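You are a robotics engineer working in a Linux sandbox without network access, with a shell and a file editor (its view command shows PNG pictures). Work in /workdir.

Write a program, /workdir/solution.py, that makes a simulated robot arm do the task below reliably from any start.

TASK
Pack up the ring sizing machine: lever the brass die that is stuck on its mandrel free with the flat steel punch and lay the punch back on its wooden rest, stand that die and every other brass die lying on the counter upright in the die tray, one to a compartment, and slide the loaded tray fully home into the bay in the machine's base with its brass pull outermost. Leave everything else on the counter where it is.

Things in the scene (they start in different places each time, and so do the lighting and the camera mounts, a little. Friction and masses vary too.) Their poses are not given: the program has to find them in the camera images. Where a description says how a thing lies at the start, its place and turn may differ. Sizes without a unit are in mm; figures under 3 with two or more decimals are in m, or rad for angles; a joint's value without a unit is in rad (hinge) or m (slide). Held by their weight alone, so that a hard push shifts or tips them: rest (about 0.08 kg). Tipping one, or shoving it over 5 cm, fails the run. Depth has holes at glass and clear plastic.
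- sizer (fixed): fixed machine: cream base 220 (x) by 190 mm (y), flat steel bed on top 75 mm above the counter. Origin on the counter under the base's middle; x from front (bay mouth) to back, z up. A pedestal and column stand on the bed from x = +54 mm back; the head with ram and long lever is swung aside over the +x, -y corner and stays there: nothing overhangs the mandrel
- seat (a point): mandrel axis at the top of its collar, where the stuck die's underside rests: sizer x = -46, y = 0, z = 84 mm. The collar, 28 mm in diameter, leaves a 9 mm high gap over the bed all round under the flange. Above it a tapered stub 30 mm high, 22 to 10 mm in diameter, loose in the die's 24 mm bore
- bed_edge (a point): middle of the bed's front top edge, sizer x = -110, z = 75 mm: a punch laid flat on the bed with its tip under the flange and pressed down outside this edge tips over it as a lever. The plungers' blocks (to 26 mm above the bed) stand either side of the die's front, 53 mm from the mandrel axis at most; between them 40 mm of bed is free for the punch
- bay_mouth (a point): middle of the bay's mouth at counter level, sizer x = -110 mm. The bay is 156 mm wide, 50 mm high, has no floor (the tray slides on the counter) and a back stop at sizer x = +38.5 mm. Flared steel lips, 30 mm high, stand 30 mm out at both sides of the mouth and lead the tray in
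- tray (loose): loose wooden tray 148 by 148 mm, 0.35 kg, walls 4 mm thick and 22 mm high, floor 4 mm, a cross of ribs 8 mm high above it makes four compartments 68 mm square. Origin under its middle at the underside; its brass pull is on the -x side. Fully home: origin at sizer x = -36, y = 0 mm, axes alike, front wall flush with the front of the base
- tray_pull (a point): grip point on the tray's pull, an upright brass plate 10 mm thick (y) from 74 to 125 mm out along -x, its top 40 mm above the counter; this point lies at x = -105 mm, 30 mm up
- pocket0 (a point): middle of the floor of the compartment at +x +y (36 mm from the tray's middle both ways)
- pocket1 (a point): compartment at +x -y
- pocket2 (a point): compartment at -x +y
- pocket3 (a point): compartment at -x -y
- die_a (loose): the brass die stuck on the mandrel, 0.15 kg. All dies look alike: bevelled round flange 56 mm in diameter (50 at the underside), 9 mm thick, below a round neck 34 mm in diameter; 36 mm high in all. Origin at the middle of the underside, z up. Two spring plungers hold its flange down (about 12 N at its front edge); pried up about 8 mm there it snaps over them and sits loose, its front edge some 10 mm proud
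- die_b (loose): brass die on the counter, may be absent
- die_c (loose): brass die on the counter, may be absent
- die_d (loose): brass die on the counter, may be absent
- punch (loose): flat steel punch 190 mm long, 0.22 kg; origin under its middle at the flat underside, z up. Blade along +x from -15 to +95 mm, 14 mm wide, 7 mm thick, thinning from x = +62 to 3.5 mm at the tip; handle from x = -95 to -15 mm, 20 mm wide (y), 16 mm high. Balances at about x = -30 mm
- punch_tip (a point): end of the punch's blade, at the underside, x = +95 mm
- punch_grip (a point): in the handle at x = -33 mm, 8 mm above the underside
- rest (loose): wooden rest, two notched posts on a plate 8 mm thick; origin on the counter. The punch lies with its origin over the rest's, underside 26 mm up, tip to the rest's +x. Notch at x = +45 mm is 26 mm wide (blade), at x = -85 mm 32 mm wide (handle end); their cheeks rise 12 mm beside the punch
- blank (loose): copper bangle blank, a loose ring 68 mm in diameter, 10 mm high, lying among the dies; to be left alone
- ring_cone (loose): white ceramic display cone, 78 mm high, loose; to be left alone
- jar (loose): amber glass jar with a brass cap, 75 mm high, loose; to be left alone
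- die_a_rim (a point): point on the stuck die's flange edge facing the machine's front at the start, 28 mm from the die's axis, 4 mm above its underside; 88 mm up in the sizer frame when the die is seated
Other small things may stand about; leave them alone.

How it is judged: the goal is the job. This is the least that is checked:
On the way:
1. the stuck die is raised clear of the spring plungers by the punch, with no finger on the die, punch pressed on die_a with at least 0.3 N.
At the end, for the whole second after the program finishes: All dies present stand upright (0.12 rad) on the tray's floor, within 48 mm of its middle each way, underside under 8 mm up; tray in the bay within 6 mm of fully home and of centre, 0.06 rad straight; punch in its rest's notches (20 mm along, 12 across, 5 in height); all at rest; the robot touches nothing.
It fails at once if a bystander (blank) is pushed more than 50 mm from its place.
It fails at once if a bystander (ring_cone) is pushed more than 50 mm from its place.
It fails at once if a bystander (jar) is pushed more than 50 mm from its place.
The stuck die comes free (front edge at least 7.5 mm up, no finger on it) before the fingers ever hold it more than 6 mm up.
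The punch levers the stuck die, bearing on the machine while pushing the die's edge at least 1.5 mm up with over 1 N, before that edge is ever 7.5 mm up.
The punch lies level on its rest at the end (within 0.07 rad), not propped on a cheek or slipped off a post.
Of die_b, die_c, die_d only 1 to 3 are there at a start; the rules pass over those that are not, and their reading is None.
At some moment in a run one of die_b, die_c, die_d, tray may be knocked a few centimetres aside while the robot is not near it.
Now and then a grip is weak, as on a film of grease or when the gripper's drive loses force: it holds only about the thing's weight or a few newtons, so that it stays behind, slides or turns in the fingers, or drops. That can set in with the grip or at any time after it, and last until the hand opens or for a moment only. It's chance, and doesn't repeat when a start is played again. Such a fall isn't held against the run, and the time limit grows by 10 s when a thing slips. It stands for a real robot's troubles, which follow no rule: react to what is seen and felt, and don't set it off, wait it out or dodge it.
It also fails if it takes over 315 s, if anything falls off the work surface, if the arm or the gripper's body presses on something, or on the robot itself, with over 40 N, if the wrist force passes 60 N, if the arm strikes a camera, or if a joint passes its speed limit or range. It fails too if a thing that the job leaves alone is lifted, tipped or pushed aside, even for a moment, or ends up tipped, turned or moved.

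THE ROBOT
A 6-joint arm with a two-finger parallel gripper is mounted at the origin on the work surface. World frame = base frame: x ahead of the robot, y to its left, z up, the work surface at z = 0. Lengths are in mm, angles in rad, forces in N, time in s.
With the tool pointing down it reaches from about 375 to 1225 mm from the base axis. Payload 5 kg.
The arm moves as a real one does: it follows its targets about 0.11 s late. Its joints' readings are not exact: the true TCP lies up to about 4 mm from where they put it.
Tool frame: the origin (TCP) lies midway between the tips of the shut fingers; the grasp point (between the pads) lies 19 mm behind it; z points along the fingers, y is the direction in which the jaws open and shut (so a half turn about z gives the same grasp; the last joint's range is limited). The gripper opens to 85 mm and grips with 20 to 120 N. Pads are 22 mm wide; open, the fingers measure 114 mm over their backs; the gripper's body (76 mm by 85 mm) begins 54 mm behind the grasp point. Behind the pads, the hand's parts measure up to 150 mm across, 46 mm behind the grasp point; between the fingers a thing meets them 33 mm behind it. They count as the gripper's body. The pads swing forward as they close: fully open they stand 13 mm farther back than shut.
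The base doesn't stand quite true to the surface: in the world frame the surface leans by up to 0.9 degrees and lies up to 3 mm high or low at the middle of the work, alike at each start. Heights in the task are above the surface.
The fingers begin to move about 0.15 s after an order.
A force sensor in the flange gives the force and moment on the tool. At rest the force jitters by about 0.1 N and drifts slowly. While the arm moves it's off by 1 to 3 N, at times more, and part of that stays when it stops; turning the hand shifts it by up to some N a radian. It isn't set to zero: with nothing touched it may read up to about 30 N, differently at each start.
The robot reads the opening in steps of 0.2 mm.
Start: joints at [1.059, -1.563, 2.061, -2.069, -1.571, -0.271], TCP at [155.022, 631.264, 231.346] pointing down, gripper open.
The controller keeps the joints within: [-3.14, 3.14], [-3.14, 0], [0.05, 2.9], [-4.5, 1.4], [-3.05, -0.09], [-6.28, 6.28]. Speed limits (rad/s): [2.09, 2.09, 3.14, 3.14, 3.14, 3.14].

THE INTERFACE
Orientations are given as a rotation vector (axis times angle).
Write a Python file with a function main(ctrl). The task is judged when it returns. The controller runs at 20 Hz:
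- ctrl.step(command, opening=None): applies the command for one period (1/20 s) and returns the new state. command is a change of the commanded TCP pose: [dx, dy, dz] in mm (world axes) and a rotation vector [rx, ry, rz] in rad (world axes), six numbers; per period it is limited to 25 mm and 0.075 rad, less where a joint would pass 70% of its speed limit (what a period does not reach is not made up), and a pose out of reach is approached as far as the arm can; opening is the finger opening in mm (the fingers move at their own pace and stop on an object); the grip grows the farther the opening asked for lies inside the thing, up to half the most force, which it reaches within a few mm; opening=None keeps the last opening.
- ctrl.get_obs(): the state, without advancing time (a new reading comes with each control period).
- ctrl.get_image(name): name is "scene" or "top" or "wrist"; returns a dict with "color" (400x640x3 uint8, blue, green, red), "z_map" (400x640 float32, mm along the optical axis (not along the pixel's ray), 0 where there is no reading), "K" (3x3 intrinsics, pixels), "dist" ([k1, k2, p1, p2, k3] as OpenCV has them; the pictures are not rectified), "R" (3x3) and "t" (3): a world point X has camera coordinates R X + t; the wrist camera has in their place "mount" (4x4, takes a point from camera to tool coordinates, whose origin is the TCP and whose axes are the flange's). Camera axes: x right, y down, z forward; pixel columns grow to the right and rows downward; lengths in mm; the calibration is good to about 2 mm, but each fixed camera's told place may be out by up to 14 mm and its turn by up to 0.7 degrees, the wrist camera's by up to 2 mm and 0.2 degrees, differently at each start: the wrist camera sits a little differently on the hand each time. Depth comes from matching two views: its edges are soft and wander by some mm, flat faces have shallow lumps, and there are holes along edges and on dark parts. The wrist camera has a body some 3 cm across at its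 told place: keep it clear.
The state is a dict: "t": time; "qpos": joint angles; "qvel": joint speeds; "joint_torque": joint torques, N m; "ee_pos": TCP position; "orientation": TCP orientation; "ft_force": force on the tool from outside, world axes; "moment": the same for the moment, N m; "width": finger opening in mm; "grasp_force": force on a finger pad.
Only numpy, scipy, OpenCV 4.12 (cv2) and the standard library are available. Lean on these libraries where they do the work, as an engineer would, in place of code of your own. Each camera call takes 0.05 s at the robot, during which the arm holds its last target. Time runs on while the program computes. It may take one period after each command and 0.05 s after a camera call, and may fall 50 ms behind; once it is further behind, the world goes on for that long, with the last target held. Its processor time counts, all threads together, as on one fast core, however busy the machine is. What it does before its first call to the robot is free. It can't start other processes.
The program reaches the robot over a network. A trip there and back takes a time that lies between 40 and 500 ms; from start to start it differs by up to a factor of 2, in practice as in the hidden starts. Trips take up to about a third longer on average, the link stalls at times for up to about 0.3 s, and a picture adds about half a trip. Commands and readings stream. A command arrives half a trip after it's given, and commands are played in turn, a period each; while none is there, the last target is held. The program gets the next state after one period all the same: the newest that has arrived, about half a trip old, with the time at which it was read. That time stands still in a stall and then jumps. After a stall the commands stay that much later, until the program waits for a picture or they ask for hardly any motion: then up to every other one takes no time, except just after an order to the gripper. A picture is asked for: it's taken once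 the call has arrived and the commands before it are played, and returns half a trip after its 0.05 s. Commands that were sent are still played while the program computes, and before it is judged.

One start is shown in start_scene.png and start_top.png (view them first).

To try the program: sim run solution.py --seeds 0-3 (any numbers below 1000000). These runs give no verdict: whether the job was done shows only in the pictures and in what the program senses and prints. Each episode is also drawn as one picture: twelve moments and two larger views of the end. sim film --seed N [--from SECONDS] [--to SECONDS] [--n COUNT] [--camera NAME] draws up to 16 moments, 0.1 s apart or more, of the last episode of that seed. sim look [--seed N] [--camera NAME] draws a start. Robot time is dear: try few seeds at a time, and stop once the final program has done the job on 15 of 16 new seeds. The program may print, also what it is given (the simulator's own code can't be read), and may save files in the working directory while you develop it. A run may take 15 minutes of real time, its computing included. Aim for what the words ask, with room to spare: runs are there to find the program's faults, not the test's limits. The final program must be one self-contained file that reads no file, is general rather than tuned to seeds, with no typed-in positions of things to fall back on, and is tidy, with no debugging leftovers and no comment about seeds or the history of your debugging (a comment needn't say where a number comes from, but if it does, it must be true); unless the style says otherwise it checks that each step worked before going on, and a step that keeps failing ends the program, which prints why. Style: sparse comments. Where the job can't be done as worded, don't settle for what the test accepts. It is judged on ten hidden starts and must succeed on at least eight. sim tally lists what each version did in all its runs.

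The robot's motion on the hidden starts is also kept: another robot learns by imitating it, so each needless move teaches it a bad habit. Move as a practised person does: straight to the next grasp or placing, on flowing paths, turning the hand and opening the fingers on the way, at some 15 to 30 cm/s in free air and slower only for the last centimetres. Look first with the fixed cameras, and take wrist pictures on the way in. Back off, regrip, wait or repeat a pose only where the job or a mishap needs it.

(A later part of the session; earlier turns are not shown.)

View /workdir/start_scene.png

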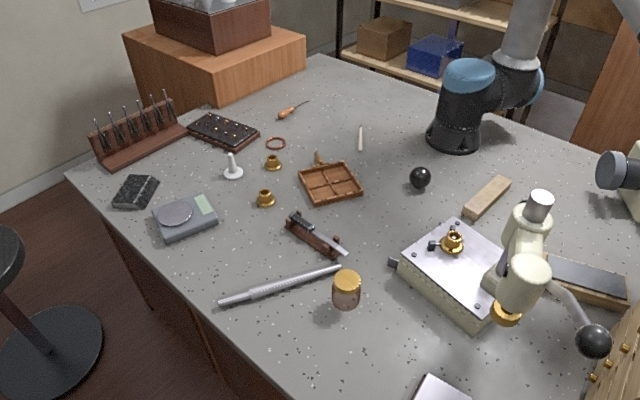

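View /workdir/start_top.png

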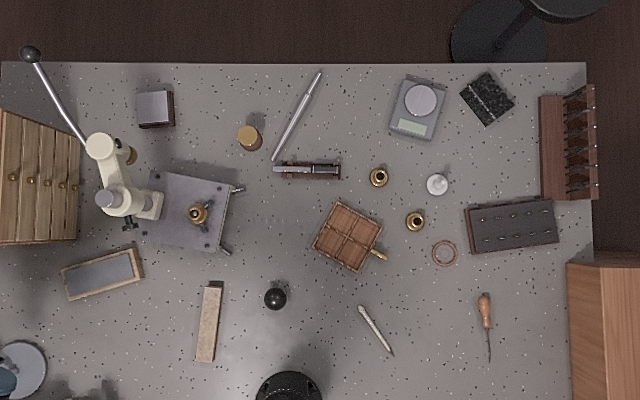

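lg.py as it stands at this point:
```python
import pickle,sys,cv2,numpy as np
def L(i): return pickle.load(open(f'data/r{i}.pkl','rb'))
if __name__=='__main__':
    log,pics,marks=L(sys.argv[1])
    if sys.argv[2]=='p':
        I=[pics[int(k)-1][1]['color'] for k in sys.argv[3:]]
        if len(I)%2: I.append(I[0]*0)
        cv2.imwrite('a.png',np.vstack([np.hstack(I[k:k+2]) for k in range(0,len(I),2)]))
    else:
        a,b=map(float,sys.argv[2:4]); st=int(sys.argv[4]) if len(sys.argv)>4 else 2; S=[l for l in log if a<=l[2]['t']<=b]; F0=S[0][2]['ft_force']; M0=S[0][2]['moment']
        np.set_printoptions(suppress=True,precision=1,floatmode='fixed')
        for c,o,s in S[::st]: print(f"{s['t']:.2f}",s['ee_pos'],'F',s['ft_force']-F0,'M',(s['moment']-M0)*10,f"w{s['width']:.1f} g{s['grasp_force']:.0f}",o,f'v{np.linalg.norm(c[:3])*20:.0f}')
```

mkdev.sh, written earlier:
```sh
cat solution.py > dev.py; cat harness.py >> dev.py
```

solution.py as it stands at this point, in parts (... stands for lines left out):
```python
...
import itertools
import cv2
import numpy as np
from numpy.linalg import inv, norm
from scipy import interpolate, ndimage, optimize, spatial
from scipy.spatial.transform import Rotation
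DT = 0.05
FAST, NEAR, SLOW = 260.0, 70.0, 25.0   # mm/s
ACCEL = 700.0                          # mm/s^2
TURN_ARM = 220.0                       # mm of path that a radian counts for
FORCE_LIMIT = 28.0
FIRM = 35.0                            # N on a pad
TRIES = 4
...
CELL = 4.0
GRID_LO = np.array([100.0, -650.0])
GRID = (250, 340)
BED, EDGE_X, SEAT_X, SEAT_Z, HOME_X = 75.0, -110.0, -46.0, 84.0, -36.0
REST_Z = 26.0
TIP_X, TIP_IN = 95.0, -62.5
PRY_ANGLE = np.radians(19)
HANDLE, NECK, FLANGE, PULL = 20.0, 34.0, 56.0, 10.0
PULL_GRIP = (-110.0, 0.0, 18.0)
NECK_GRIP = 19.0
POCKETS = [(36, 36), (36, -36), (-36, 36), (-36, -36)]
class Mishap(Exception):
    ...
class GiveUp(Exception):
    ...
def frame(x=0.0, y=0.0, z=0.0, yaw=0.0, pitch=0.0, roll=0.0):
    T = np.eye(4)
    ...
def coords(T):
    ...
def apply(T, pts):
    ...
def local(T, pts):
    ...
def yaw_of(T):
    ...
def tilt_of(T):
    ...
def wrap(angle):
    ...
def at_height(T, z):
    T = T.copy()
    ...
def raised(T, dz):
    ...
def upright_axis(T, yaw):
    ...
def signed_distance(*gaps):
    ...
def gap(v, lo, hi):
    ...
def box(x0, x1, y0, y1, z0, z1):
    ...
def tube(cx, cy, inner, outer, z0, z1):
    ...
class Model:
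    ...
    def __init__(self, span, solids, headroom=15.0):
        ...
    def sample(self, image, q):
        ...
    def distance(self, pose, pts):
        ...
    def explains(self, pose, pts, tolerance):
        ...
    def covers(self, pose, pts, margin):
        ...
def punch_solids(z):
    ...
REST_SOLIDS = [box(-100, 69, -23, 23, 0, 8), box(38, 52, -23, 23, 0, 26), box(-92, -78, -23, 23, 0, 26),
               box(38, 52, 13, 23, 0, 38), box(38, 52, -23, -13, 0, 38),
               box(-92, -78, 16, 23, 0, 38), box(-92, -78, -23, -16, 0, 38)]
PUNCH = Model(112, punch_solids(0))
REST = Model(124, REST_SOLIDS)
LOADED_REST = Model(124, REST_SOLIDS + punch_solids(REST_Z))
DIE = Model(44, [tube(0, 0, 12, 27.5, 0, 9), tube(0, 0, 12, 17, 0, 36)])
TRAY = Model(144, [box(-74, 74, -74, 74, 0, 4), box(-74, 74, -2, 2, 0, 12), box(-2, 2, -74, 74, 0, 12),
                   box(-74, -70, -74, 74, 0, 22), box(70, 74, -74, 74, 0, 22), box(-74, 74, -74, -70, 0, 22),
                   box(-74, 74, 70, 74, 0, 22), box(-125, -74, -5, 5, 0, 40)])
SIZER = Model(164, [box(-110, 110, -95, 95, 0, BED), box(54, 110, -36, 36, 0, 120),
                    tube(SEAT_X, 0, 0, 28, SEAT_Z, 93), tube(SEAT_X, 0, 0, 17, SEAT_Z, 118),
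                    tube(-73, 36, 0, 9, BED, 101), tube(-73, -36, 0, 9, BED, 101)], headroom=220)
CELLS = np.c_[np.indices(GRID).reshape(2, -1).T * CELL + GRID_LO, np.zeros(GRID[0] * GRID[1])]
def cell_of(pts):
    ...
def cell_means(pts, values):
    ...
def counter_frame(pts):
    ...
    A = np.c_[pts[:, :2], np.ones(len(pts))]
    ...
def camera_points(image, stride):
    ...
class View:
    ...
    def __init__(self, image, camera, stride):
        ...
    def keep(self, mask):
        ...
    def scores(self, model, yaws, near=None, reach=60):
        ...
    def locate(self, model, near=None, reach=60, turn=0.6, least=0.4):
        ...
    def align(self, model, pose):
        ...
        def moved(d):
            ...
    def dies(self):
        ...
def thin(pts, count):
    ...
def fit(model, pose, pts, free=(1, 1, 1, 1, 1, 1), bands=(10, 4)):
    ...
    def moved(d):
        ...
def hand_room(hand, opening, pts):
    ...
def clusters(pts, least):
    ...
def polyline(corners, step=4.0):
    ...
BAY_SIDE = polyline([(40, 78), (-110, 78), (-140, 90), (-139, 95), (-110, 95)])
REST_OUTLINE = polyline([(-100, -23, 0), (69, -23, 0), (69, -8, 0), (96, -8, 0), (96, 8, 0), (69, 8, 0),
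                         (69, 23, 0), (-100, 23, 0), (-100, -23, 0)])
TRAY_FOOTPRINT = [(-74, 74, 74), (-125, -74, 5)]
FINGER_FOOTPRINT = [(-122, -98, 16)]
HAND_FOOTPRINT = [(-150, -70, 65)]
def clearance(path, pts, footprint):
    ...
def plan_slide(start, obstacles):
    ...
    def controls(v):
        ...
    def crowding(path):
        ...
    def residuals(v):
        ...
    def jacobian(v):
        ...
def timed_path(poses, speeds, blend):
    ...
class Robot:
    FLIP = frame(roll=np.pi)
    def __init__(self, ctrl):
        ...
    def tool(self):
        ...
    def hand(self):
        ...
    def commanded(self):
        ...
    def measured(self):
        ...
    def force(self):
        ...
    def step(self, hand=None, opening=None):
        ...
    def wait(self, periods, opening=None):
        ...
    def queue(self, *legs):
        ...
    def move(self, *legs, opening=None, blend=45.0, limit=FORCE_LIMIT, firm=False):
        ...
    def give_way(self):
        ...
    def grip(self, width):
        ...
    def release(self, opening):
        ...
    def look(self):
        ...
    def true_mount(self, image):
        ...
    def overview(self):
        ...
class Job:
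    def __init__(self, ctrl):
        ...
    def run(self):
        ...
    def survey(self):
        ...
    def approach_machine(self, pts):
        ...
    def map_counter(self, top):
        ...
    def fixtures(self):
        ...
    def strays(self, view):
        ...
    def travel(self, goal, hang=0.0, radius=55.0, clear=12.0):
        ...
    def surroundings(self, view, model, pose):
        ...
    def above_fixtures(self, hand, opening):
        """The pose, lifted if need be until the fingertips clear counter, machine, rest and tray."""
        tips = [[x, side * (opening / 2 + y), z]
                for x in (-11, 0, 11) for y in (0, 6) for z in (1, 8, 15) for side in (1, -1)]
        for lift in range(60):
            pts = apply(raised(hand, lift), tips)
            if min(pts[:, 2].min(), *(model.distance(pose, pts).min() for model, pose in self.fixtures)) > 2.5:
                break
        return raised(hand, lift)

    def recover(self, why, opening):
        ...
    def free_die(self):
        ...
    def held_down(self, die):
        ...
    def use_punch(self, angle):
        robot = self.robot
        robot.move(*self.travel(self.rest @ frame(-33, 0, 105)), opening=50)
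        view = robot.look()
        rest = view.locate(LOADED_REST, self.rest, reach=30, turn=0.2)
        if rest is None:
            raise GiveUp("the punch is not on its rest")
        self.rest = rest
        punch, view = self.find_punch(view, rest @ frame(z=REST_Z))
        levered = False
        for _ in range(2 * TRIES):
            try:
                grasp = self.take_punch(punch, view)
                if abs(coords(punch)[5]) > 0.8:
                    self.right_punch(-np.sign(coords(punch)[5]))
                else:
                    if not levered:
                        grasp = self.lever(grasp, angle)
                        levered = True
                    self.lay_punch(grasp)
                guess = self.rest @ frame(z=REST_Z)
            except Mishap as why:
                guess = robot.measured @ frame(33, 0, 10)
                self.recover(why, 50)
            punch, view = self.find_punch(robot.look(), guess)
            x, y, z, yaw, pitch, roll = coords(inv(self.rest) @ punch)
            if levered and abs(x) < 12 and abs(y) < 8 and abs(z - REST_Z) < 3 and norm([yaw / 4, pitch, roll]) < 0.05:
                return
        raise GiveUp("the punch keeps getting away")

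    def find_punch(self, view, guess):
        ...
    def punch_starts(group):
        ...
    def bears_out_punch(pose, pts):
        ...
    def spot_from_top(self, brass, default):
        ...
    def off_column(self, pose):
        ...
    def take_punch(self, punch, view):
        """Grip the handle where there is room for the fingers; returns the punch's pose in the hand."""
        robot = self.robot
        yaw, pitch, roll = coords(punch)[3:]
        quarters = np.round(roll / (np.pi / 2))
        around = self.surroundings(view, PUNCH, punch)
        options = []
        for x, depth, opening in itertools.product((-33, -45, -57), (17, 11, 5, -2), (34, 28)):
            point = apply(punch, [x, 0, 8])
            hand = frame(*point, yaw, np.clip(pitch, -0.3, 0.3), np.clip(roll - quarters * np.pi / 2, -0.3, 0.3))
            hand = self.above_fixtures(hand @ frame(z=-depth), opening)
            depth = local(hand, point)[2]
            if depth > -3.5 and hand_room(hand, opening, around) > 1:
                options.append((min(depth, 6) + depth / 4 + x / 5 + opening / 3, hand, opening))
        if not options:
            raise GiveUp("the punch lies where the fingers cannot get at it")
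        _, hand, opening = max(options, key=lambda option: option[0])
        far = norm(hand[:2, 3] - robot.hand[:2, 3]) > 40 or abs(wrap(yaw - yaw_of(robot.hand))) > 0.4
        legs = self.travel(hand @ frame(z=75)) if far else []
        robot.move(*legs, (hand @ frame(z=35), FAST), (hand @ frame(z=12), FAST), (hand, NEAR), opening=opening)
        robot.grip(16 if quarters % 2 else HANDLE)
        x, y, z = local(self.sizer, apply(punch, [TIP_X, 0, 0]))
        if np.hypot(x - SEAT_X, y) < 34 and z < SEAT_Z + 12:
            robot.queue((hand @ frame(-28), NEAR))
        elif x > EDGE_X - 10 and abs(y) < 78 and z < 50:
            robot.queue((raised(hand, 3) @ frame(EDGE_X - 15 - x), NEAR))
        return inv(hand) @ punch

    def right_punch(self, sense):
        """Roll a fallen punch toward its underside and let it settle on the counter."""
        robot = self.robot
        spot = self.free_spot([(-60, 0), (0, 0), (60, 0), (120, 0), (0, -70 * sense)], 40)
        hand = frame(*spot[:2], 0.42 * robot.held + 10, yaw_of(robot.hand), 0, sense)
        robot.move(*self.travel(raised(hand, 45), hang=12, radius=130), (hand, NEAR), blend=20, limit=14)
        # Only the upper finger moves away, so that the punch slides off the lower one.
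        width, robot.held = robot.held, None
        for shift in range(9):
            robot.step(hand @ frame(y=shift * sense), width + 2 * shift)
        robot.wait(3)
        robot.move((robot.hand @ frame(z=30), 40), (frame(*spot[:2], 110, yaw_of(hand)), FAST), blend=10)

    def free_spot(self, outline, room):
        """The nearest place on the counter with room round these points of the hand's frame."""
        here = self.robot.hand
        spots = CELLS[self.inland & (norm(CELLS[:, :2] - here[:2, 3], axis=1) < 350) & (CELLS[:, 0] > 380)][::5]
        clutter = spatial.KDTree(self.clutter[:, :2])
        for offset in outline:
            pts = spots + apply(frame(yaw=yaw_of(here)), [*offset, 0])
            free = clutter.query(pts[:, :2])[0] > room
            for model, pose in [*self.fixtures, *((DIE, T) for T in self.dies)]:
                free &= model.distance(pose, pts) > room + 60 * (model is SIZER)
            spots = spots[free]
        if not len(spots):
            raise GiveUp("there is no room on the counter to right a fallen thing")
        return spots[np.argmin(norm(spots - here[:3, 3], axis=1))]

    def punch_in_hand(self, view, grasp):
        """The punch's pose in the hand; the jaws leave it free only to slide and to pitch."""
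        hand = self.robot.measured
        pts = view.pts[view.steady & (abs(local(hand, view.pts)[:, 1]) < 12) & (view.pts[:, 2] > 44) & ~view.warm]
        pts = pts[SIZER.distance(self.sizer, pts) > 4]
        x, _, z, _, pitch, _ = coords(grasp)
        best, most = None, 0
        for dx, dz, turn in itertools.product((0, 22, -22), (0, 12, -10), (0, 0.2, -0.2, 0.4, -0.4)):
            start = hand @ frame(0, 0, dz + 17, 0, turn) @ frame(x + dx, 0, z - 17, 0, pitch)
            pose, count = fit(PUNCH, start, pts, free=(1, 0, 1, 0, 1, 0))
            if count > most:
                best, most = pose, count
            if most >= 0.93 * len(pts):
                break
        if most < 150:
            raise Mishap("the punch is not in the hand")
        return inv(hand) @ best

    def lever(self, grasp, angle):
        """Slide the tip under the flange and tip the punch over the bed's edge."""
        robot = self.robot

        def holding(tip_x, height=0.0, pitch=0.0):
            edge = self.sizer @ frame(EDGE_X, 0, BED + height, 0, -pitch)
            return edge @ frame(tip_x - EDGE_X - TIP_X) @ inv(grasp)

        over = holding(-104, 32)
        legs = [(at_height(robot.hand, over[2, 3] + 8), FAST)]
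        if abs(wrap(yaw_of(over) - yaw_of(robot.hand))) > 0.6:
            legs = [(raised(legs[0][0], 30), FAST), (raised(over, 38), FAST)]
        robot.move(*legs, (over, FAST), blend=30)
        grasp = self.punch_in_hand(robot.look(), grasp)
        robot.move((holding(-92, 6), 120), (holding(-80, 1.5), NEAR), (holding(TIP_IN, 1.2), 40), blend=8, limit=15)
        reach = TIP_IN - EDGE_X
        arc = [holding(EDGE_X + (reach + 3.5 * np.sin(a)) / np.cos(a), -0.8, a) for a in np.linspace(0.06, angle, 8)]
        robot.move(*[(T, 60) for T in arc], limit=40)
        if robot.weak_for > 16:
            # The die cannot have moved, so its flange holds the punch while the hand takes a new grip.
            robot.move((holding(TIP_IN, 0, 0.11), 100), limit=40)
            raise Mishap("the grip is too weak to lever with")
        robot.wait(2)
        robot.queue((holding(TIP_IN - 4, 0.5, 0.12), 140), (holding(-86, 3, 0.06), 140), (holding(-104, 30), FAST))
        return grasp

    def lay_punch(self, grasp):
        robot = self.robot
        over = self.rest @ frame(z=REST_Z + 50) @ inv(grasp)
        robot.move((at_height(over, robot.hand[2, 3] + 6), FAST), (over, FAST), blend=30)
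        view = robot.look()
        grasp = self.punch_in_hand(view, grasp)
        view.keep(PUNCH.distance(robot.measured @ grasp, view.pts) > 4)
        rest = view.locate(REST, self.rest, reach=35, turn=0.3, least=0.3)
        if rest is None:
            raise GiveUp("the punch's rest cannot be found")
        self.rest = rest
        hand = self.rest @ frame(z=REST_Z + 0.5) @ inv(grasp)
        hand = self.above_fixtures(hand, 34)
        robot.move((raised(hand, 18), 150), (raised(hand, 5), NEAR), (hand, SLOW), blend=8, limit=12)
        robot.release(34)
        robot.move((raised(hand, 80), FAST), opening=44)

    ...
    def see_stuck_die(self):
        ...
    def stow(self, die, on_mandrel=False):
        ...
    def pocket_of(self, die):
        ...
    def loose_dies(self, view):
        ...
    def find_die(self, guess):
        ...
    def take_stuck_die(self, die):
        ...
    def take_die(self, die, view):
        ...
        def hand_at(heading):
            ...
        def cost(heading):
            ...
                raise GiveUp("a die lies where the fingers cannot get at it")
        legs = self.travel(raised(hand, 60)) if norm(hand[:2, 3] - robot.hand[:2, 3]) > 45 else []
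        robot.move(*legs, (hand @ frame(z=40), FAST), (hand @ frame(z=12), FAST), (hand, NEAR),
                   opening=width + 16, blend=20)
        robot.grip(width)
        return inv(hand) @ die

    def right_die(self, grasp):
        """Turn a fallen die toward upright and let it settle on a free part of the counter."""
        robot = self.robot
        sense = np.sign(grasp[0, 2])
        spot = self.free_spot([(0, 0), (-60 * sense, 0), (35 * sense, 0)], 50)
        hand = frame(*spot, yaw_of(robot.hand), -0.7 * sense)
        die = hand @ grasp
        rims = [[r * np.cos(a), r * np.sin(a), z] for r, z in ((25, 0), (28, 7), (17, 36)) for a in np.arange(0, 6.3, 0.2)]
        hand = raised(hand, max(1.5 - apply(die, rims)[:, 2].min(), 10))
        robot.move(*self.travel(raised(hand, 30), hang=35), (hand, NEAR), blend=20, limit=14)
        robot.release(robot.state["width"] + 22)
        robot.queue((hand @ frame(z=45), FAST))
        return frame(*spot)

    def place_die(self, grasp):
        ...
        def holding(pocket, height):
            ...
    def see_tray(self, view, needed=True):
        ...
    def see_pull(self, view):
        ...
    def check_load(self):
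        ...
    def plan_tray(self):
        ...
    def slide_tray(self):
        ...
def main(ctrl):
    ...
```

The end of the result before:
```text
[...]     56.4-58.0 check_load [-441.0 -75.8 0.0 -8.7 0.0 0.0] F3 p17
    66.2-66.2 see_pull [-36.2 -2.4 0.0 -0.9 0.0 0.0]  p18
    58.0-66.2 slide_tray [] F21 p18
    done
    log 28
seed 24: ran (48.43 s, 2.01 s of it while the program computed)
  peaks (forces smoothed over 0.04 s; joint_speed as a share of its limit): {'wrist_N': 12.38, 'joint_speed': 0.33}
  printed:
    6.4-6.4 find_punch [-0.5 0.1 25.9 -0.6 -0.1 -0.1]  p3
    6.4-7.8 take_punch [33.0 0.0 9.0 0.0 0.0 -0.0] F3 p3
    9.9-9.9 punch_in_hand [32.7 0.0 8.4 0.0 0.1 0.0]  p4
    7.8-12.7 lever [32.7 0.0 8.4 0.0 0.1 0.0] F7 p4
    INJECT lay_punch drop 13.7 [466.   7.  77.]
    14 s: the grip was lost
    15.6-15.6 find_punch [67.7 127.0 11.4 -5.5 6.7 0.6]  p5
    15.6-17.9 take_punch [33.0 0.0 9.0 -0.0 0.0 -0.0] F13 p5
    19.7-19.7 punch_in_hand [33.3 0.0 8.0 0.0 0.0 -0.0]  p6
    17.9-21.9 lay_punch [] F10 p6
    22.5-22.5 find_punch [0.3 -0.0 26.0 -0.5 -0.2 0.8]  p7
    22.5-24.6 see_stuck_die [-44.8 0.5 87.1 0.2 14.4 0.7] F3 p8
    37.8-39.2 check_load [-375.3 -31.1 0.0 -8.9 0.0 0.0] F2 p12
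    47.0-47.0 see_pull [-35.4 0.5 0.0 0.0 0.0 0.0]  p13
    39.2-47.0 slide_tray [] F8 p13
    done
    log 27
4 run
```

```bash
cd /workdir; sim film --seed 22 --from 19.5 --to 21 --n 4; sim film --seed 21 --from 16 --to 23 --n 8; python3 -c "
import cv2,glob,numpy as np
a=cv2.imread(sorted(glob.glob('pics/part_*_22.png'))[-1]);b=cv2.imread(sorted(glob.glob('pics/part_*_21.png'))[-1]);cv2.imwrite('a.png',np.vstack([a,b]))"
```

View /workdir/a.png

```text
picture: /workdir/pics/part_3_22.png
picture: /workdir/pics/part_4_21.png
```

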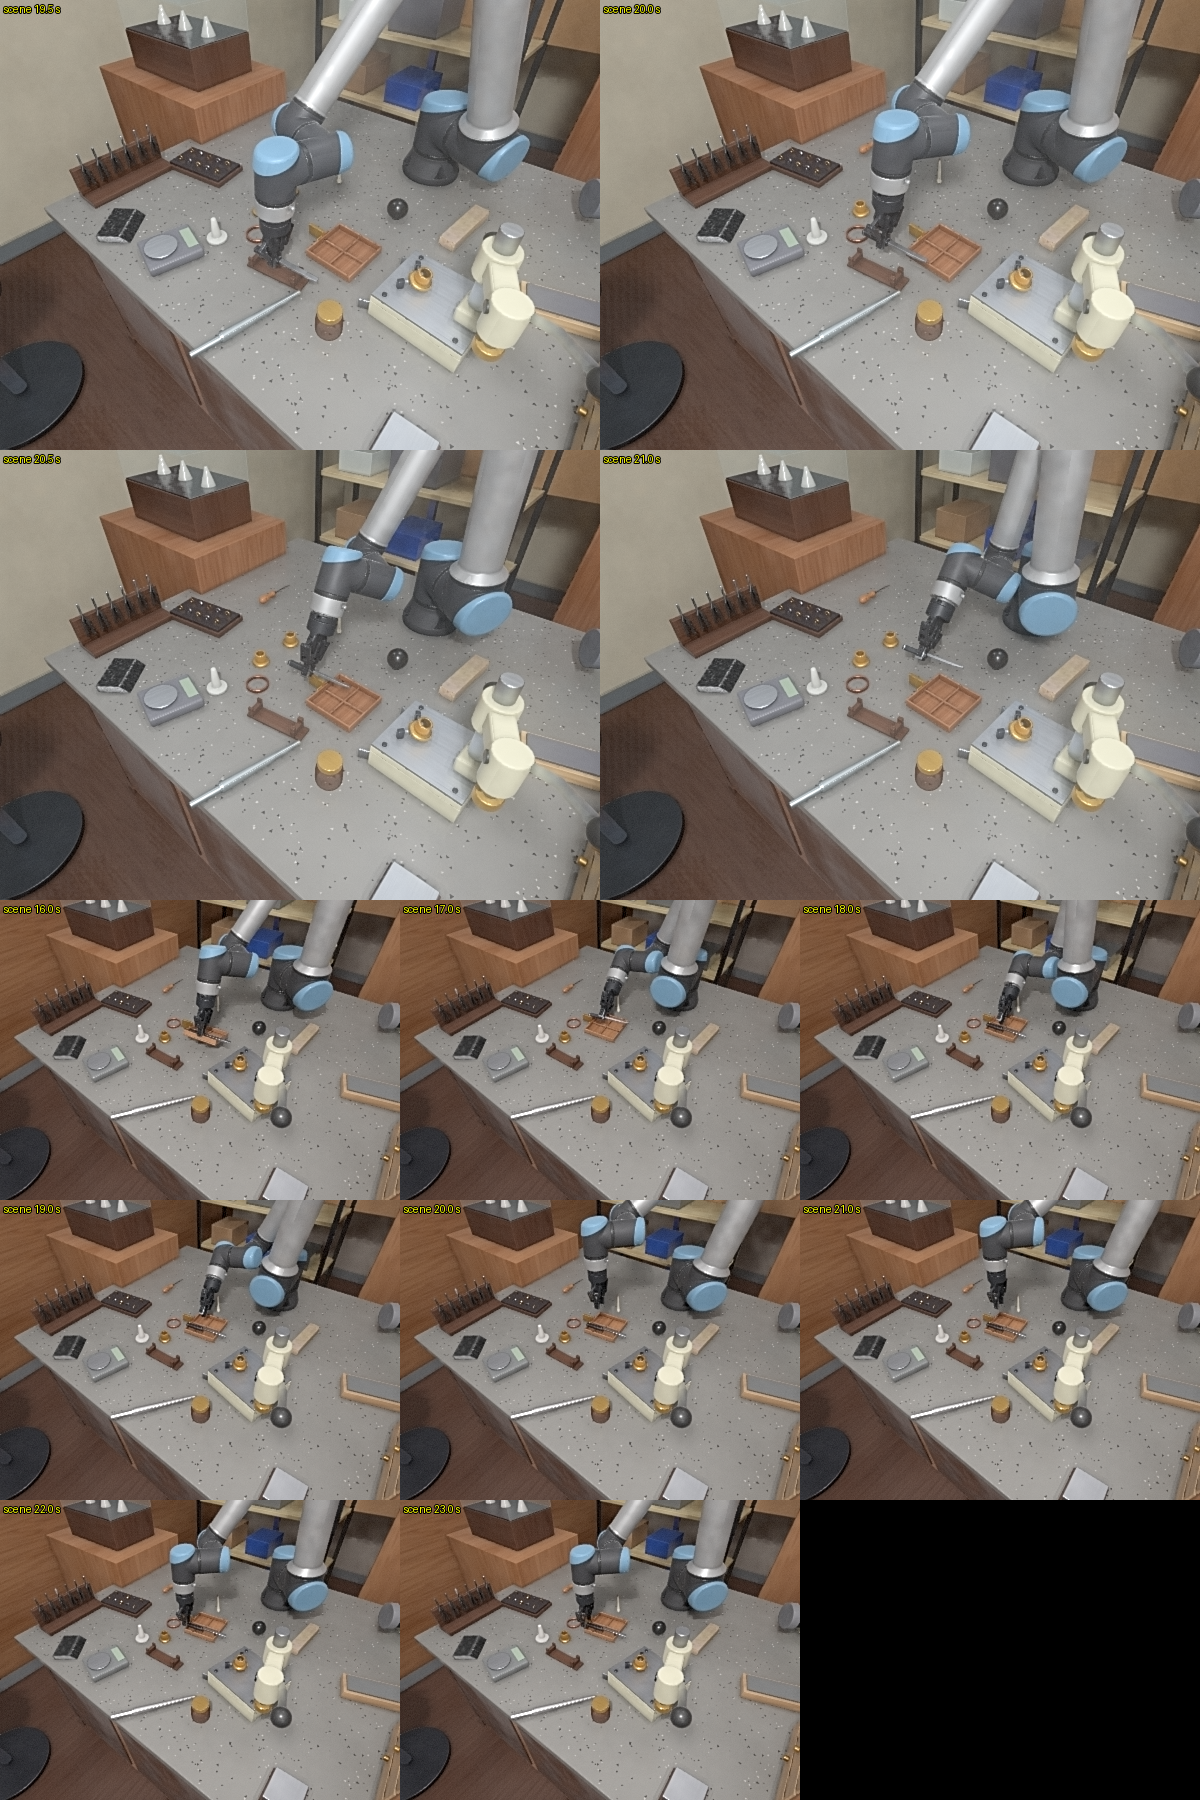

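```bash
cd /workdir; python3 - <<'E'
s=open('solution.py').read()
def rep(a,b,n=1):
    global s
    assert s.count(a)>=1,a
    s=s.replace(a,b)
rep('''        tips = [[x, side * (opening / 2 + y), z]
                for x in (-11, 0, 11) for y in (0, 6) for z in (1, 8, 15) for side in (1, -1)]
''','''        tips = list(itertools.product((-11, 0, 11), np.linspace(-1, 1, 15) * (opening / 2 + 6), (1, 8, 15)))
''')
rep('''    def free_spot(self, outline, room):
        """The nearest place on the counter with room round these points of the hand's frame."""
        here = self.robot.hand
        spots = CELLS[self.inland & (norm(CELLS[:, :2] - here[:2, 3], axis=1) < 350) & (CELLS[:, 0] > 380)][::5]
''','''    def free_spot(self, attitude, outline, room):
        """The nearest place for a hand in this attitude, with room on the counter round the outline."""
        here = self.robot.hand
        spots = CELLS[self.inland & (norm(CELLS[:, :2] - here[:2, 3], axis=1) < 400) & (CELLS[:, 0] > 380)][::3]
        spots = spots[norm(spots[:, :2] + 300 * attitude[:2, 2], axis=1) > 400]
''')
rep("apply(frame(yaw=yaw_of(here)), [*offset, 0])","apply(frame(yaw=yaw_of(attitude)), [*offset, 0])")
rep('''        spot = self.free_spot([(-60, 0), (0, 0), (60, 0), (120, 0), (0, -70 * sense)], 40)
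        hand = frame(*spot[:2], 0.42 * robot.held + 10, yaw_of(robot.hand), 0, sense)
''','''        attitude = frame(yaw=yaw_of(robot.hand), roll=1.05 * sense)
        spot = self.free_spot(attitude, [(-50, 0), (0, 0), (60, 0), (115, 0), (0, -60 * sense)], 35)
        hand = frame(*spot[:2], 0.43 * robot.held + 8) @ attitude
''')
rep('''        spot = self.free_spot([(0, 0), (-60 * sense, 0), (35 * sense, 0)], 50)
        hand = frame(*spot, yaw_of(robot.hand), -0.7 * sense)
''','''        attitude = frame(yaw=yaw_of(robot.hand), pitch=-0.7 * sense)
        spot = self.free_spot(attitude, [(0, 0), (-60 * sense, 0), (35 * sense, 0)], 50)
        hand = frame(*spot) @ attitude
''')
rep("(-33, -45, -57), (17, 11, 5, -2), (34, 28)):","(-33, -45, -57), depths, (34, 28)):")
rep("        options = []\n","        depths = (-1,) if quarters else (17, 11, 5, -2)\n        options = []\n")
rep('''        robot.move((at_height(over, robot.hand[2, 3] + 6), FAST), (over, FAST), blend=30)
''','''        robot.move(*self.carry_punch(over), blend=30)
''')
rep('''        legs = [(at_height(robot.hand, over[2, 3] + 8), FAST)]
        if abs(wrap(yaw_of(over) - yaw_of(robot.hand))) > 0.6:
            legs = [(raised(legs[0][0], 30), FAST), (raised(over, 38), FAST)]
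        robot.move(*legs, (over, FAST), blend=30)
''','''        robot.move(*self.carry_punch(over, grasp), blend=30)
''')
rep("self.carry_punch(over), ","self.carry_punch(over, grasp), ")
rep('''    def punch_in_hand(''','''    def carry_punch(self, goal, grasp):
        """Legs that take the punch over the plungers and whatever stands on the counter."""
        here = self.robot.hand
        cruise = 113 - grasp[2, 3] + 30 * (abs(wrap(yaw_of(goal) - yaw_of(here))) > 0.6)
        legs = [(at_height(here, cruise), FAST)] if here[2, 3] < cruise - 12 else []
        if goal[2, 3] < cruise - 12:
            legs.append((at_height(goal, cruise), FAST))
        return legs + [(goal, FAST)]

    def punch_in_hand(''')
rep("        if most < 150:\n","        if most < 150 or self.robot.state[\"width\"] < HANDLE - 5:\n")
open('solution.py','w').write(s)
E
sh mkdev.sh; sim run dev.py --seeds 18-18 > o.txt & sim run dev.py --seeds 21-22 > o2.txt; wait; cat o.txt o2.txt| grep -vE "place_die|take_die|find_die|drawn|survey" 
```

```text
seed 18: ran (71.67 s, 4.42 s of it while the program computed)
  peaks (forces smoothed over 0.04 s; joint_speed as a share of its limit): {'wrist_N': 7.87, 'joint_speed': 0.65}
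  printed:
    6.7-6.7 find_punch [-1.0 0.2 25.8 -0.4 -0.1 -1.1]  p3
    6.7-8.1 take_punch [33.0 0.0 9.0 -0.0 0.0 -0.0] F23 p3
    10.3-10.3 punch_in_hand [33.2 -0.0 8.6 -0.0 0.0 0.0]  p4
    8.1-13.0 lever [33.2 -0.0 8.6 -0.0 0.0 0.0] F8 p4
    INJECT lay_punch drop 14.7 [589.  29. 102.]
    15 s: the grip was lost
    16.7-16.7 find_punch [14.4 -6.2 31.1 10.4 -4.6 179.9]  p5
    16.7-18.6 take_punch [33.0 0.0 7.0 0.0 0.0 180.0] F7 p5
    18.6-23.8 right_punch [] F10 p5
    24.2-24.2 find_punch [-116.0 38.8 15.9 9.0 -0.1 -179.3]  p6
    24.2-26.1 take_punch [33.0 0.0 7.0 0.0 0.0 180.0] F7 p6
    26.1-31.4 right_punch [] F10 p6
    31.8-31.8 find_punch [-128.5 68.5 16.0 9.0 -0.1 180.0]  p7
    31.8-33.6 take_punch [33.0 0.0 7.0 -0.0 0.0 180.0] F7 p7
    33.6-39.0 right_punch [] F10 p7
    39.4-39.4 find_punch [-124.2 49.2 15.9 8.6 -0.2 -179.5]  p8
    39.4-41.2 take_punch [33.0 0.0 7.0 0.0 0.0 180.0] F18 p8
    41.2-46.5 right_punch [] F9 p8
    47.0-47.0 find_punch [-132.6 68.0 15.9 9.0 -0.0 -178.6]  p9
    47.0-48.8 take_punch [33.0 -0.0 7.0 0.0 0.0 180.0] F6 p9
    48.8-54.1 right_punch [] F10 p9
    54.5-54.5 find_punch [-132.5 75.4 15.9 8.4 -0.1 -179.0]  p10
    54.5-56.4 take_punch [33.0 0.0 7.0 0.0 0.0 180.0] F7 p10
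    56.4-61.7 right_punch [] F10 p10
    62.1-62.1 find_punch [-129.9 78.6 15.9 8.7 -0.1 179.8]  p11
    62.1-64.0 take_punch [33.0 -0.0 7.0 0.0 0.0 180.0] F7 p11
    64.0-69.3 right_punch [] F12 p11
    69.9-69.9 find_punch [-122.7 49.2 15.9 7.2 -0.2 179.4]  p12
    stopped: the punch keeps getting away
    log 31
1 run
seed 21: ran (14.27 s, 2.05 s of it while the program computed)
  peaks (forces smoothed over 0.04 s; joint_speed as a share of its limit): {'wrist_N': 5.53, 'joint_speed': 0.28}
  printed:
    6.9-6.9 find_punch [-0.5 -0.3 26.0 0.1 -0.1 0.3]  p3
    6.9-8.4 take_punch [33.0 0.0 9.0 0.0 0.0 0.0] F4 p3
    INJECT lever drop 9.8 [ 599. -144.  100.]
    10.7-10.7 punch_in_hand [25.0 0.0 -59.1 0.0 -24.1 -0.0]  p4
    11 s: the grip was lost
    12.5-12.5 find_punch [124.7 90.8 31.1 -1.5 -6.7 179.8]  p5
    stopped: the punch lies where the fingers cannot get at it
    log 29
seed 22: stopped at 43.57 s: the arm or the gripper's body pressed on something with over 40 N (arm forearm on die_d_c1) (43.57 s, 2.83 s of it while the program computed)
  peaks (forces smoothed over 0.04 s; joint_speed as a share of its limit): {'wrist_N': 6.11, 'joint_speed': 0.59}
  printed:
    6.8-6.8 find_punch [-0.5 0.3 25.9 0.2 0.0 0.6]  p3
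    6.8-8.3 take_punch [33.0 0.0 9.0 -0.0 0.0 0.0] F9 p3
    10.7-10.7 punch_in_hand [33.1 0.0 9.1 0.0 0.0 -0.0]  p4
    8.3-13.3 lever [33.1 0.0 9.1 0.0 0.0 -0.0] F7 p4
    INJECT lay_punch drop 15.0 [608. -14.  99.]
    16 s: the grip was lost
    17.0-17.0 find_punch [12.2 -0.9 35.5 6.4 4.0 -179.2]  p5
    17.0-18.9 take_punch [33.0 0.0 7.0 0.0 0.0 180.0] F6 p5
    18.9-23.9 right_punch [] F8 p5
    24.3-24.3 find_punch [-69.1 -59.4 16.1 5.2 -0.1 -179.6]  p6
    24.3-26.2 take_punch [45.0 0.0 7.0 0.0 0.0 180.0] F22 p6
    26.2-31.2 right_punch [] F7 p6
    31.7-31.7 find_punch [-68.0 -54.7 16.0 0.6 -0.2 -179.4]  p7
    31.7-33.5 take_punch [45.0 0.0 7.0 -0.0 0.0 180.0] F3 p7
    33.5-38.6 right_punch [] F7 p7
    39.0-39.0 find_punch [-66.4 -51.1 16.0 -4.9 -0.1 179.9]  p8
    39.0-40.9 take_punch [57.0 -0.0 7.0 0.0 0.0 180.0] F21 p8
    log 30
2 run
```

```bash
cd /workdir; sim film --seed 18 --from 28.9 --to 30.7 --n 12 --camera wrist; python3 lg.py 31 28.8 30.6 2; cp $(ls -t pics/part_*_18.png | head -1) a.png
```

View /workdir/a.png

```text
picture: /workdir/pics/part_5_18.png
28.82 [ 603.8 -206.3   26.3] F [0.0 0.0 0.0] M [0.0 0.0 0.0] w17.3 g59 None v6
28.91 [ 603.8 -206.2   20.6] F [-0.5 -0.8  0.1] M [ 0.1 -0.6  0.2] w17.3 g59 22.0 v20
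28.98 [ 603.7 -206.1   17.7] F [-0.4 -0.2 -0.5] M [ 0.1 -0.6  0.0] w17.3 g59 26.0 v20
29.10 [ 603.6 -206.2   16.6] F [ 0.5 -0.3  0.2] M [-0.1 -0.3  0.2] w17.3 g59 30.0 v20
29.21 [ 602.8 -206.2   18.0] F [ 0.0 -0.7  1.5] M [-0.1  5.0  0.2] w22.0 g0 34.0 v20
29.30 [ 602.0 -206.3   19.6] F [-0.7 -0.4  3.0] M [-0.2  5.6 -0.0] w25.8 g0 None v0
29.41 [ 600.9 -206.4   21.5] F [ 0.8 -0.6  2.2] M [-0.2  5.8  0.3] w30.0 g0 None v0
29.51 [ 600.2 -206.5   22.9] F [ 0.2 -0.2  1.8] M [-0.1  6.1  0.3] w34.0 g0 None v19
29.60 [ 600.0 -206.5   23.2] F [ 0.2 -0.0  1.9] M [-0.2  5.7  0.2] w36.0 g0 None v40
29.71 [ 600.4 -206.4   23.6] F [-0.2  0.1  2.2] M [-0.0  5.7  0.2] w36.0 g0 None v40
29.80 [ 602.2 -206.3   24.6] F [-0.6 -0.1  1.9] M [-0.0  5.6  0.1] w36.0 g0 None v40
29.91 [ 605.7 -206.2   26.6] F [-1.2 -0.3  2.2] M [-0.3  5.5 -0.1] w36.0 g0 None v40
30.01 [ 609.1 -206.0   28.6] F [ 0.7 -0.1  2.1] M [-0.1  5.7  0.3] w36.0 g0 None v49
30.08 [ 611.7 -205.9   30.1] F [-0.2 -0.9  2.5] M [-0.1  5.6  0.1] w36.0 g0 None v62
30.19 [ 615.5 -205.7   32.4] F [-0.2  0.0  2.0] M [-0.2  5.4 -0.0] w36.0 g0 None v36
30.31 [ 620.5 -205.5   35.7] F [-0.1 -0.0  1.3] M [-0.0  4.8  0.1] w36.0 g0 None v48
30.40 [ 623.4 -205.4   39.1] F [ 0.4 -0.3  1.1] M [-0.0  4.8  0.2] w36.0 g0 None v69
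30.51 [ 623.9 -205.4   43.2] F [-0.5 -1.4  0.2] M [0.0 5.2 0.3] w36.0 g0 None v80
```

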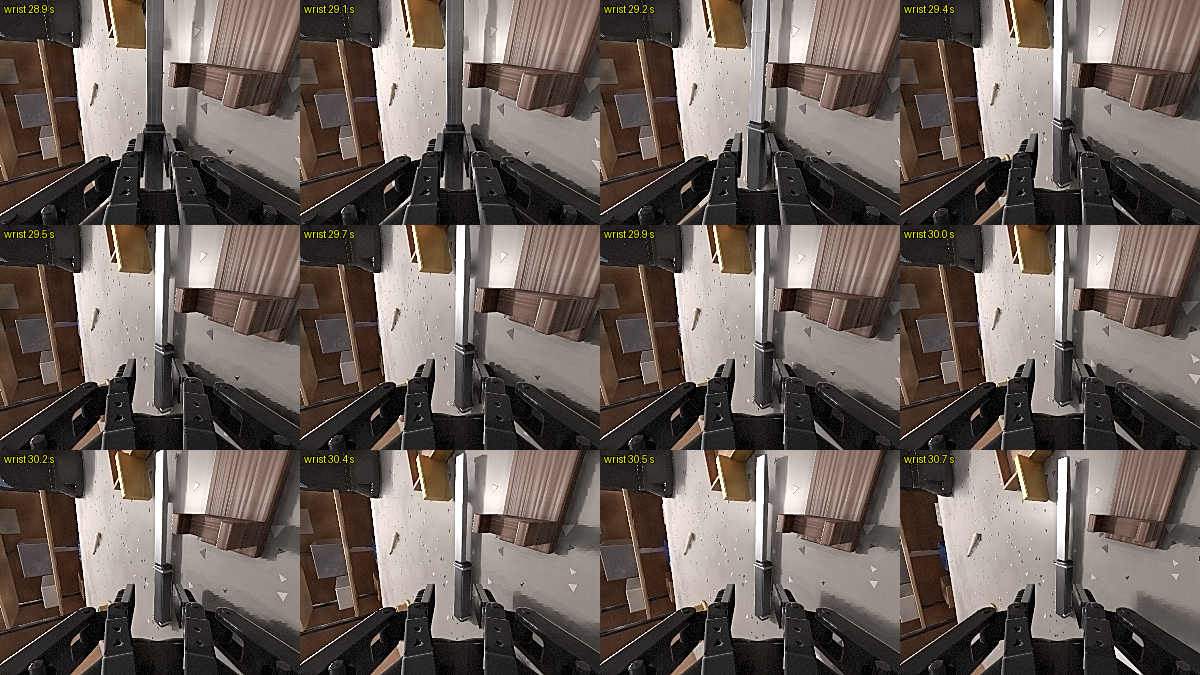

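```bash
cd /workdir; python3 - <<'E'
s=open('solution.py').read()
def rep(a,b,n=1):
    global s
    assert s.count(a)>=1,a
    s=s.replace(a,b)
def between(a,b,new):
    global s
    i=s.index(a); j=s.index(b,i); s=s[:i]+new+s[j:]
between("    def right_punch(","    def free_spot","")
between("                if abs(coords(punch)[5]) > 0.8:","                guess = self.rest @",'''                if not levered:
                    grasp = self.lever(grasp, angle)
                    levered = True
                self.lay_punch(grasp)
''')
rep("        quarters = np.round(roll / (np.pi / 2))\n",'''        if abs(roll) > 0.8:
            raise GiveUp("the punch has fallen on its back or side, and the hand cannot turn it over")
''')
rep("        depths = (-1,) if quarters else (17, 11, 5, -2)\n","")
rep("(-33, -45, -57), depths, (34, 28)):","(-33, -45, -57), (17, 11, 5, -2), (34, 28)):")
rep("np.clip(roll - quarters * np.pi / 2, -0.3, 0.3)","np.clip(roll, -0.3, 0.3)")
rep("robot.grip(16 if quarters % 2 else HANDLE)","robot.grip(HANDLE)")
i=s.index("    def free_spot"); j=s.index("    def carry_punch"); s=s[:i]+s[j:]
rep('''    def right_die(''','''    def free_spot(self, attitude):
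        """The nearest place on the counter with room for a die and a hand that leans this way."""
        here, lean = self.robot.hand[:3, 3], attitude[:3, 2] * [1, 1, 0]
        spots = CELLS[self.inland & (norm(CELLS - here, axis=1) < 400) & (CELLS[:, 0] > 380)][::3]
        spots = spots[norm(spots + 300 * lean, axis=1) > 400]
        clutter = spatial.KDTree(self.clutter[:, :2])
        for offset in (-40, 0, 90):
            pts = spots + offset * lean
            free = clutter.query(pts[:, :2])[0] > 50
            for model, pose in [*self.fixtures, *((DIE, T) for T in self.dies)]:
                free &= model.distance(pose, pts) > (110 if model is SIZER else 50)
            spots = spots[free]
        if not len(spots):
            raise GiveUp("there is no room on the counter to right a fallen die")
        return spots[np.argmin(norm(spots - here, axis=1))]

    def right_die(''')
between("        sense = np.sign(grasp[0, 2])","        hand = frame(*spot) @ attitude",'''        attitude = frame(yaw=yaw_of(robot.hand), pitch=-0.7 * np.sign(grasp[0, 2]))
        spot = self.free_spot(attitude)
''')
open('solution.py','w').write(s)
E
sed -i 's/ right_punch//' harness.py; sh mkdev.sh; echo "[('place_die',0,16,36,'drop',4,0),('place_die',1,12,36,'drop',4,0)]" > inject.txt; sim run dev.py --seeds 24-31 > o.txt; grep -vE "punch|lever|drawn|survey" o.txt
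```

```text
seed 24: ran (48.61 s, 1.94 s of it while the program computed)
  peaks (forces smoothed over 0.04 s; joint_speed as a share of its limit): {'wrist_N': 10.37, 'joint_speed': 0.33}
  printed:
    17.9-20.0 see_stuck_die [-44.8 0.4 87.1 0.2 14.4 0.8] F2 p7
    21.4-25.8 place_die [] F6 p8
    25.8-28.0 find_die [392.9 -388.3 0.2 0.0 0.2 0.3] F3 p9
    28.0-29.3 take_die [0.1 0.1 -19.0 -84.3 0.2 0.3] F10 p9
    INJECT place_die drop 30.2 [ 400. -379.   72.]
    31 s: the grip was lost
    31.8-32.9 find_die [447.0 -307.6 0.2 60.1 -0.5 0.4] F2 p10
    32.9-34.9 take_die [0.3 0.1 -19.0 -24.2 -0.5 0.4] F8 p10
    34.9-38.0 place_die [] F12 p11
    38.0-39.4 check_load [-375.1 -31.4 0.0 -8.0 0.0 0.0] F2 p12
    47.2-47.2 see_pull [-35.5 1.1 0.0 0.3 0.0 0.0]  p13
    39.4-47.2 slide_tray [] F8 p13
    done
    log 34
seed 25: ran (47.94 s, 1.84 s of it while the program computed)
  peaks (forces smoothed over 0.04 s; joint_speed as a share of its limit): {'wrist_N': 14.77, 'joint_speed': 0.36}
  printed:
    17.7-19.6 see_stuck_die [-44.8 0.2 87.6 0.1 14.3 0.4] F3 p7
    INJECT place_die drop 21.7 [427. 216. 158.]
    22 s: the grip was lost
    23.5-24.6 find_die [384.3 -14.3 0.9 60.2 0.9 0.8] F2 p8
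    24.6-26.9 take_die [-0.3 0.5 -19.0 -21.5 0.9 0.8] F17 p8
    26.9-30.1 place_die [] F15 p9
    30.1-31.9 find_die [433.5 -312.9 0.3 -0.0 0.0 0.5] F3 p10
    31.9-33.2 take_die [0.2 0.0 -19.0 -81.6 0.0 0.5] F11 p10
    33.2-36.6 place_die [] F11 p11
    36.6-38.3 check_load [-345.5 -104.3 0.0 30.8 0.0 0.0] F2 p12
    46.5-46.5 see_pull [-36.1 0.4 0.0 -0.0 0.0 0.0]  p13
    38.3-46.5 slide_tray [] F5 p13
    done
    log 33
seed 26: ran (30.19 s, 1.8 s of it while the program computed)
  peaks (forces smoothed over 0.04 s; joint_speed as a share of its limit): {'wrist_N': 6.66, 'joint_speed': 0.34}
  printed:
    18.8-21.1 see_stuck_die [-45.4 0.5 87.3 0.2 14.2 0.6] F3 p7
    INJECT place_die drop 23.9 [493.  89. 155.]
    24 s: the grip was lost
    25.8-28.5 find_die [522.0 -63.4 18.1 60.0 31.9 -2.2] F4 p9
    stopped: a die lies where the fingers cannot get at it
    log 32
seed 27: ran (48.53 s, 1.69 s of it while the program computed)
  peaks (forces smoothed over 0.04 s; joint_speed as a share of its limit): {'wrist_N': 8.39, 'joint_speed': 0.32}
  printed:
    18.4-20.5 see_stuck_die [-44.5 0.8 87.2 0.2 14.2 0.9] F2 p7
    21.8-26.1 place_die [] F7 p8
    26.1-28.2 find_die [450.2 -381.9 0.3 -0.0 -0.1 0.3] F2 p9
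    28.2-29.5 take_die [0.1 -0.0 -19.0 -82.5 -0.1 0.3] F7 p9
    INJECT place_die drop 30.2 [ 450. -382.   42.]
    31 s: the grip was lost
    31.7-32.8 find_die [460.5 -347.1 0.3 -0.0 0.3 -0.0] F2 p10
    32.8-34.7 take_die [-0.0 0.1 -19.0 -82.5 0.3 -0.0] F10 p10
    34.7-38.0 place_die [] F9 p11
    38.0-39.4 check_load [-362.9 -30.4 0.0 -0.2 0.0 0.0] F2 p12
    47.1-47.1 see_pull [-35.8 2.6 0.0 1.3 0.0 0.0]  p13
    39.4-47.1 slide_tray [] F11 p13
    done
    log 35
seed 28: ran (46.96 s, 1.7 s of it while the program computed)
  peaks (forces smoothed over 0.04 s; joint_speed as a share of its limit): {'wrist_N': 8.41, 'joint_speed': 0.34}
  printed:
    17.8-19.7 see_stuck_die [-44.9 0.6 87.3 0.2 14.1 0.6] F2 p7
    20.9-24.9 place_die [] F7 p8
    24.9-27.1 find_die [541.4 -438.7 0.3 -0.0 -0.2 0.4] F2 p9
    27.1-28.4 take_die [0.2 -0.1 -19.0 -84.5 -0.2 0.4] F6 p9
    INJECT place_die drop 29.2 [ 537. -426.   74.]
    30 s: the grip was lost
    30.7-31.8 find_die [512.0 -357.2 0.2 0.0 -0.0 -0.1] F3 p10
    31.8-33.6 take_die [-0.0 -0.0 -19.0 -84.5 -0.0 -0.1] F8 p10
    33.6-36.7 place_die [] F10 p11
    36.7-38.2 check_load [-286.6 -16.1 0.0 19.2 0.0 0.0] F3 p12
    45.5-45.5 see_pull [-35.0 -2.5 0.0 -1.8 0.0 0.0]  p13
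    38.2-45.5 slide_tray [] F11 p13
    done
    log 36
seed 29: ran (48.18 s, 1.66 s of it while the program computed)
  peaks (forces smoothed over 0.04 s; joint_speed as a share of its limit): {'wrist_N': 8.02, 'joint_speed': 0.32}
  printed:
    19.1-21.2 see_stuck_die [-45.8 0.1 87.5 0.1 14.2 0.4] F3 p7
    22.6-26.5 place_die [] F9 p8
    26.5-28.8 find_die [542.0 -449.9 0.4 0.0 0.0 -0.2] F3 p9
    28.8-30.3 take_die [-0.1 0.0 -19.0 -79.9 0.0 -0.2] F27 p9
    31 s: the grip was lost
    INJECT place_die drop 31.9 [ 542. -446.  107.]
    31.8-32.6 find_die [541.4 -449.6 0.5 0.0 0.3 -0.1] F1 p10
    32.6-33.9 take_die [-0.1 0.1 -19.0 -79.9 0.3 -0.1] F16 p10
    33.9-37.7 place_die [] F9 p11
    37.7-39.1 check_load [-271.6 -143.9 0.0 5.7 0.0 0.0] F3 p12
    46.8-46.8 see_pull [-36.0 0.8 0.0 0.2 0.0 0.0]  p13
    39.1-46.8 slide_tray [] F10 p13
    done
    log 39
seed 30: ran (49.52 s, 1.61 s of it while the program computed)
  peaks (forces smoothed over 0.04 s; joint_speed as a share of its limit): {'wrist_N': 11.83, 'joint_speed': 0.26}
  printed:
    18.6-21.0 see_stuck_die [-44.1 0.0 87.6 -0.1 14.5 -0.2] F3 p7
    22.3-26.8 place_die [] F7 p8
    26.8-28.9 find_die [470.4 -317.3 0.3 0.0 0.2 0.4] F3 p9
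    28.9-30.3 take_die [0.2 0.1 -19.0 -85.6 0.2 0.4] F33 p9
    INJECT place_die drop 31.2 [ 468. -281.   80.]
    32 s: the grip was lost
    32.7-33.7 find_die [441.1 -185.8 0.3 0.0 0.0 0.1] F3 p10
    33.7-35.5 take_die [0.0 0.0 -19.0 -85.6 0.0 0.1] F17 p10
    35.5-38.4 place_die [] F12 p11
    38.4-39.9 check_load [-425.9 76.7 0.0 3.2 0.0 0.0] F3 p12
    48.2-48.2 see_pull [-35.3 0.6 0.0 0.1 0.0 0.0]  p13
    39.9-48.2 slide_tray [] F11 p13
    done
    log 38
seed 31: ran (38.13 s, 2.39 s of it while the program computed)
  peaks (forces smoothed over 0.04 s; joint_speed as a share of its limit): {'wrist_N': 8.63, 'joint_speed': 0.29}
  printed:
    18.1-20.2 see_stuck_die [-45.7 0.3 87.3 -0.0 14.3 -0.2] F2 p7
    21.5-25.7 place_die [] F12 p8
    25.7-27.4 find_die [543.0 -296.3 0.2 0.0 -0.4 0.4] F2 p9
    27.4-28.8 take_die [0.2 -0.1 -19.0 -83.5 -0.4 0.4] F10 p9
    INJECT place_die drop 29.7 [ 534. -287.   76.]
    31 s: the die is not in the hand
    stopped: a die cannot be found
    log 37
8 run
```

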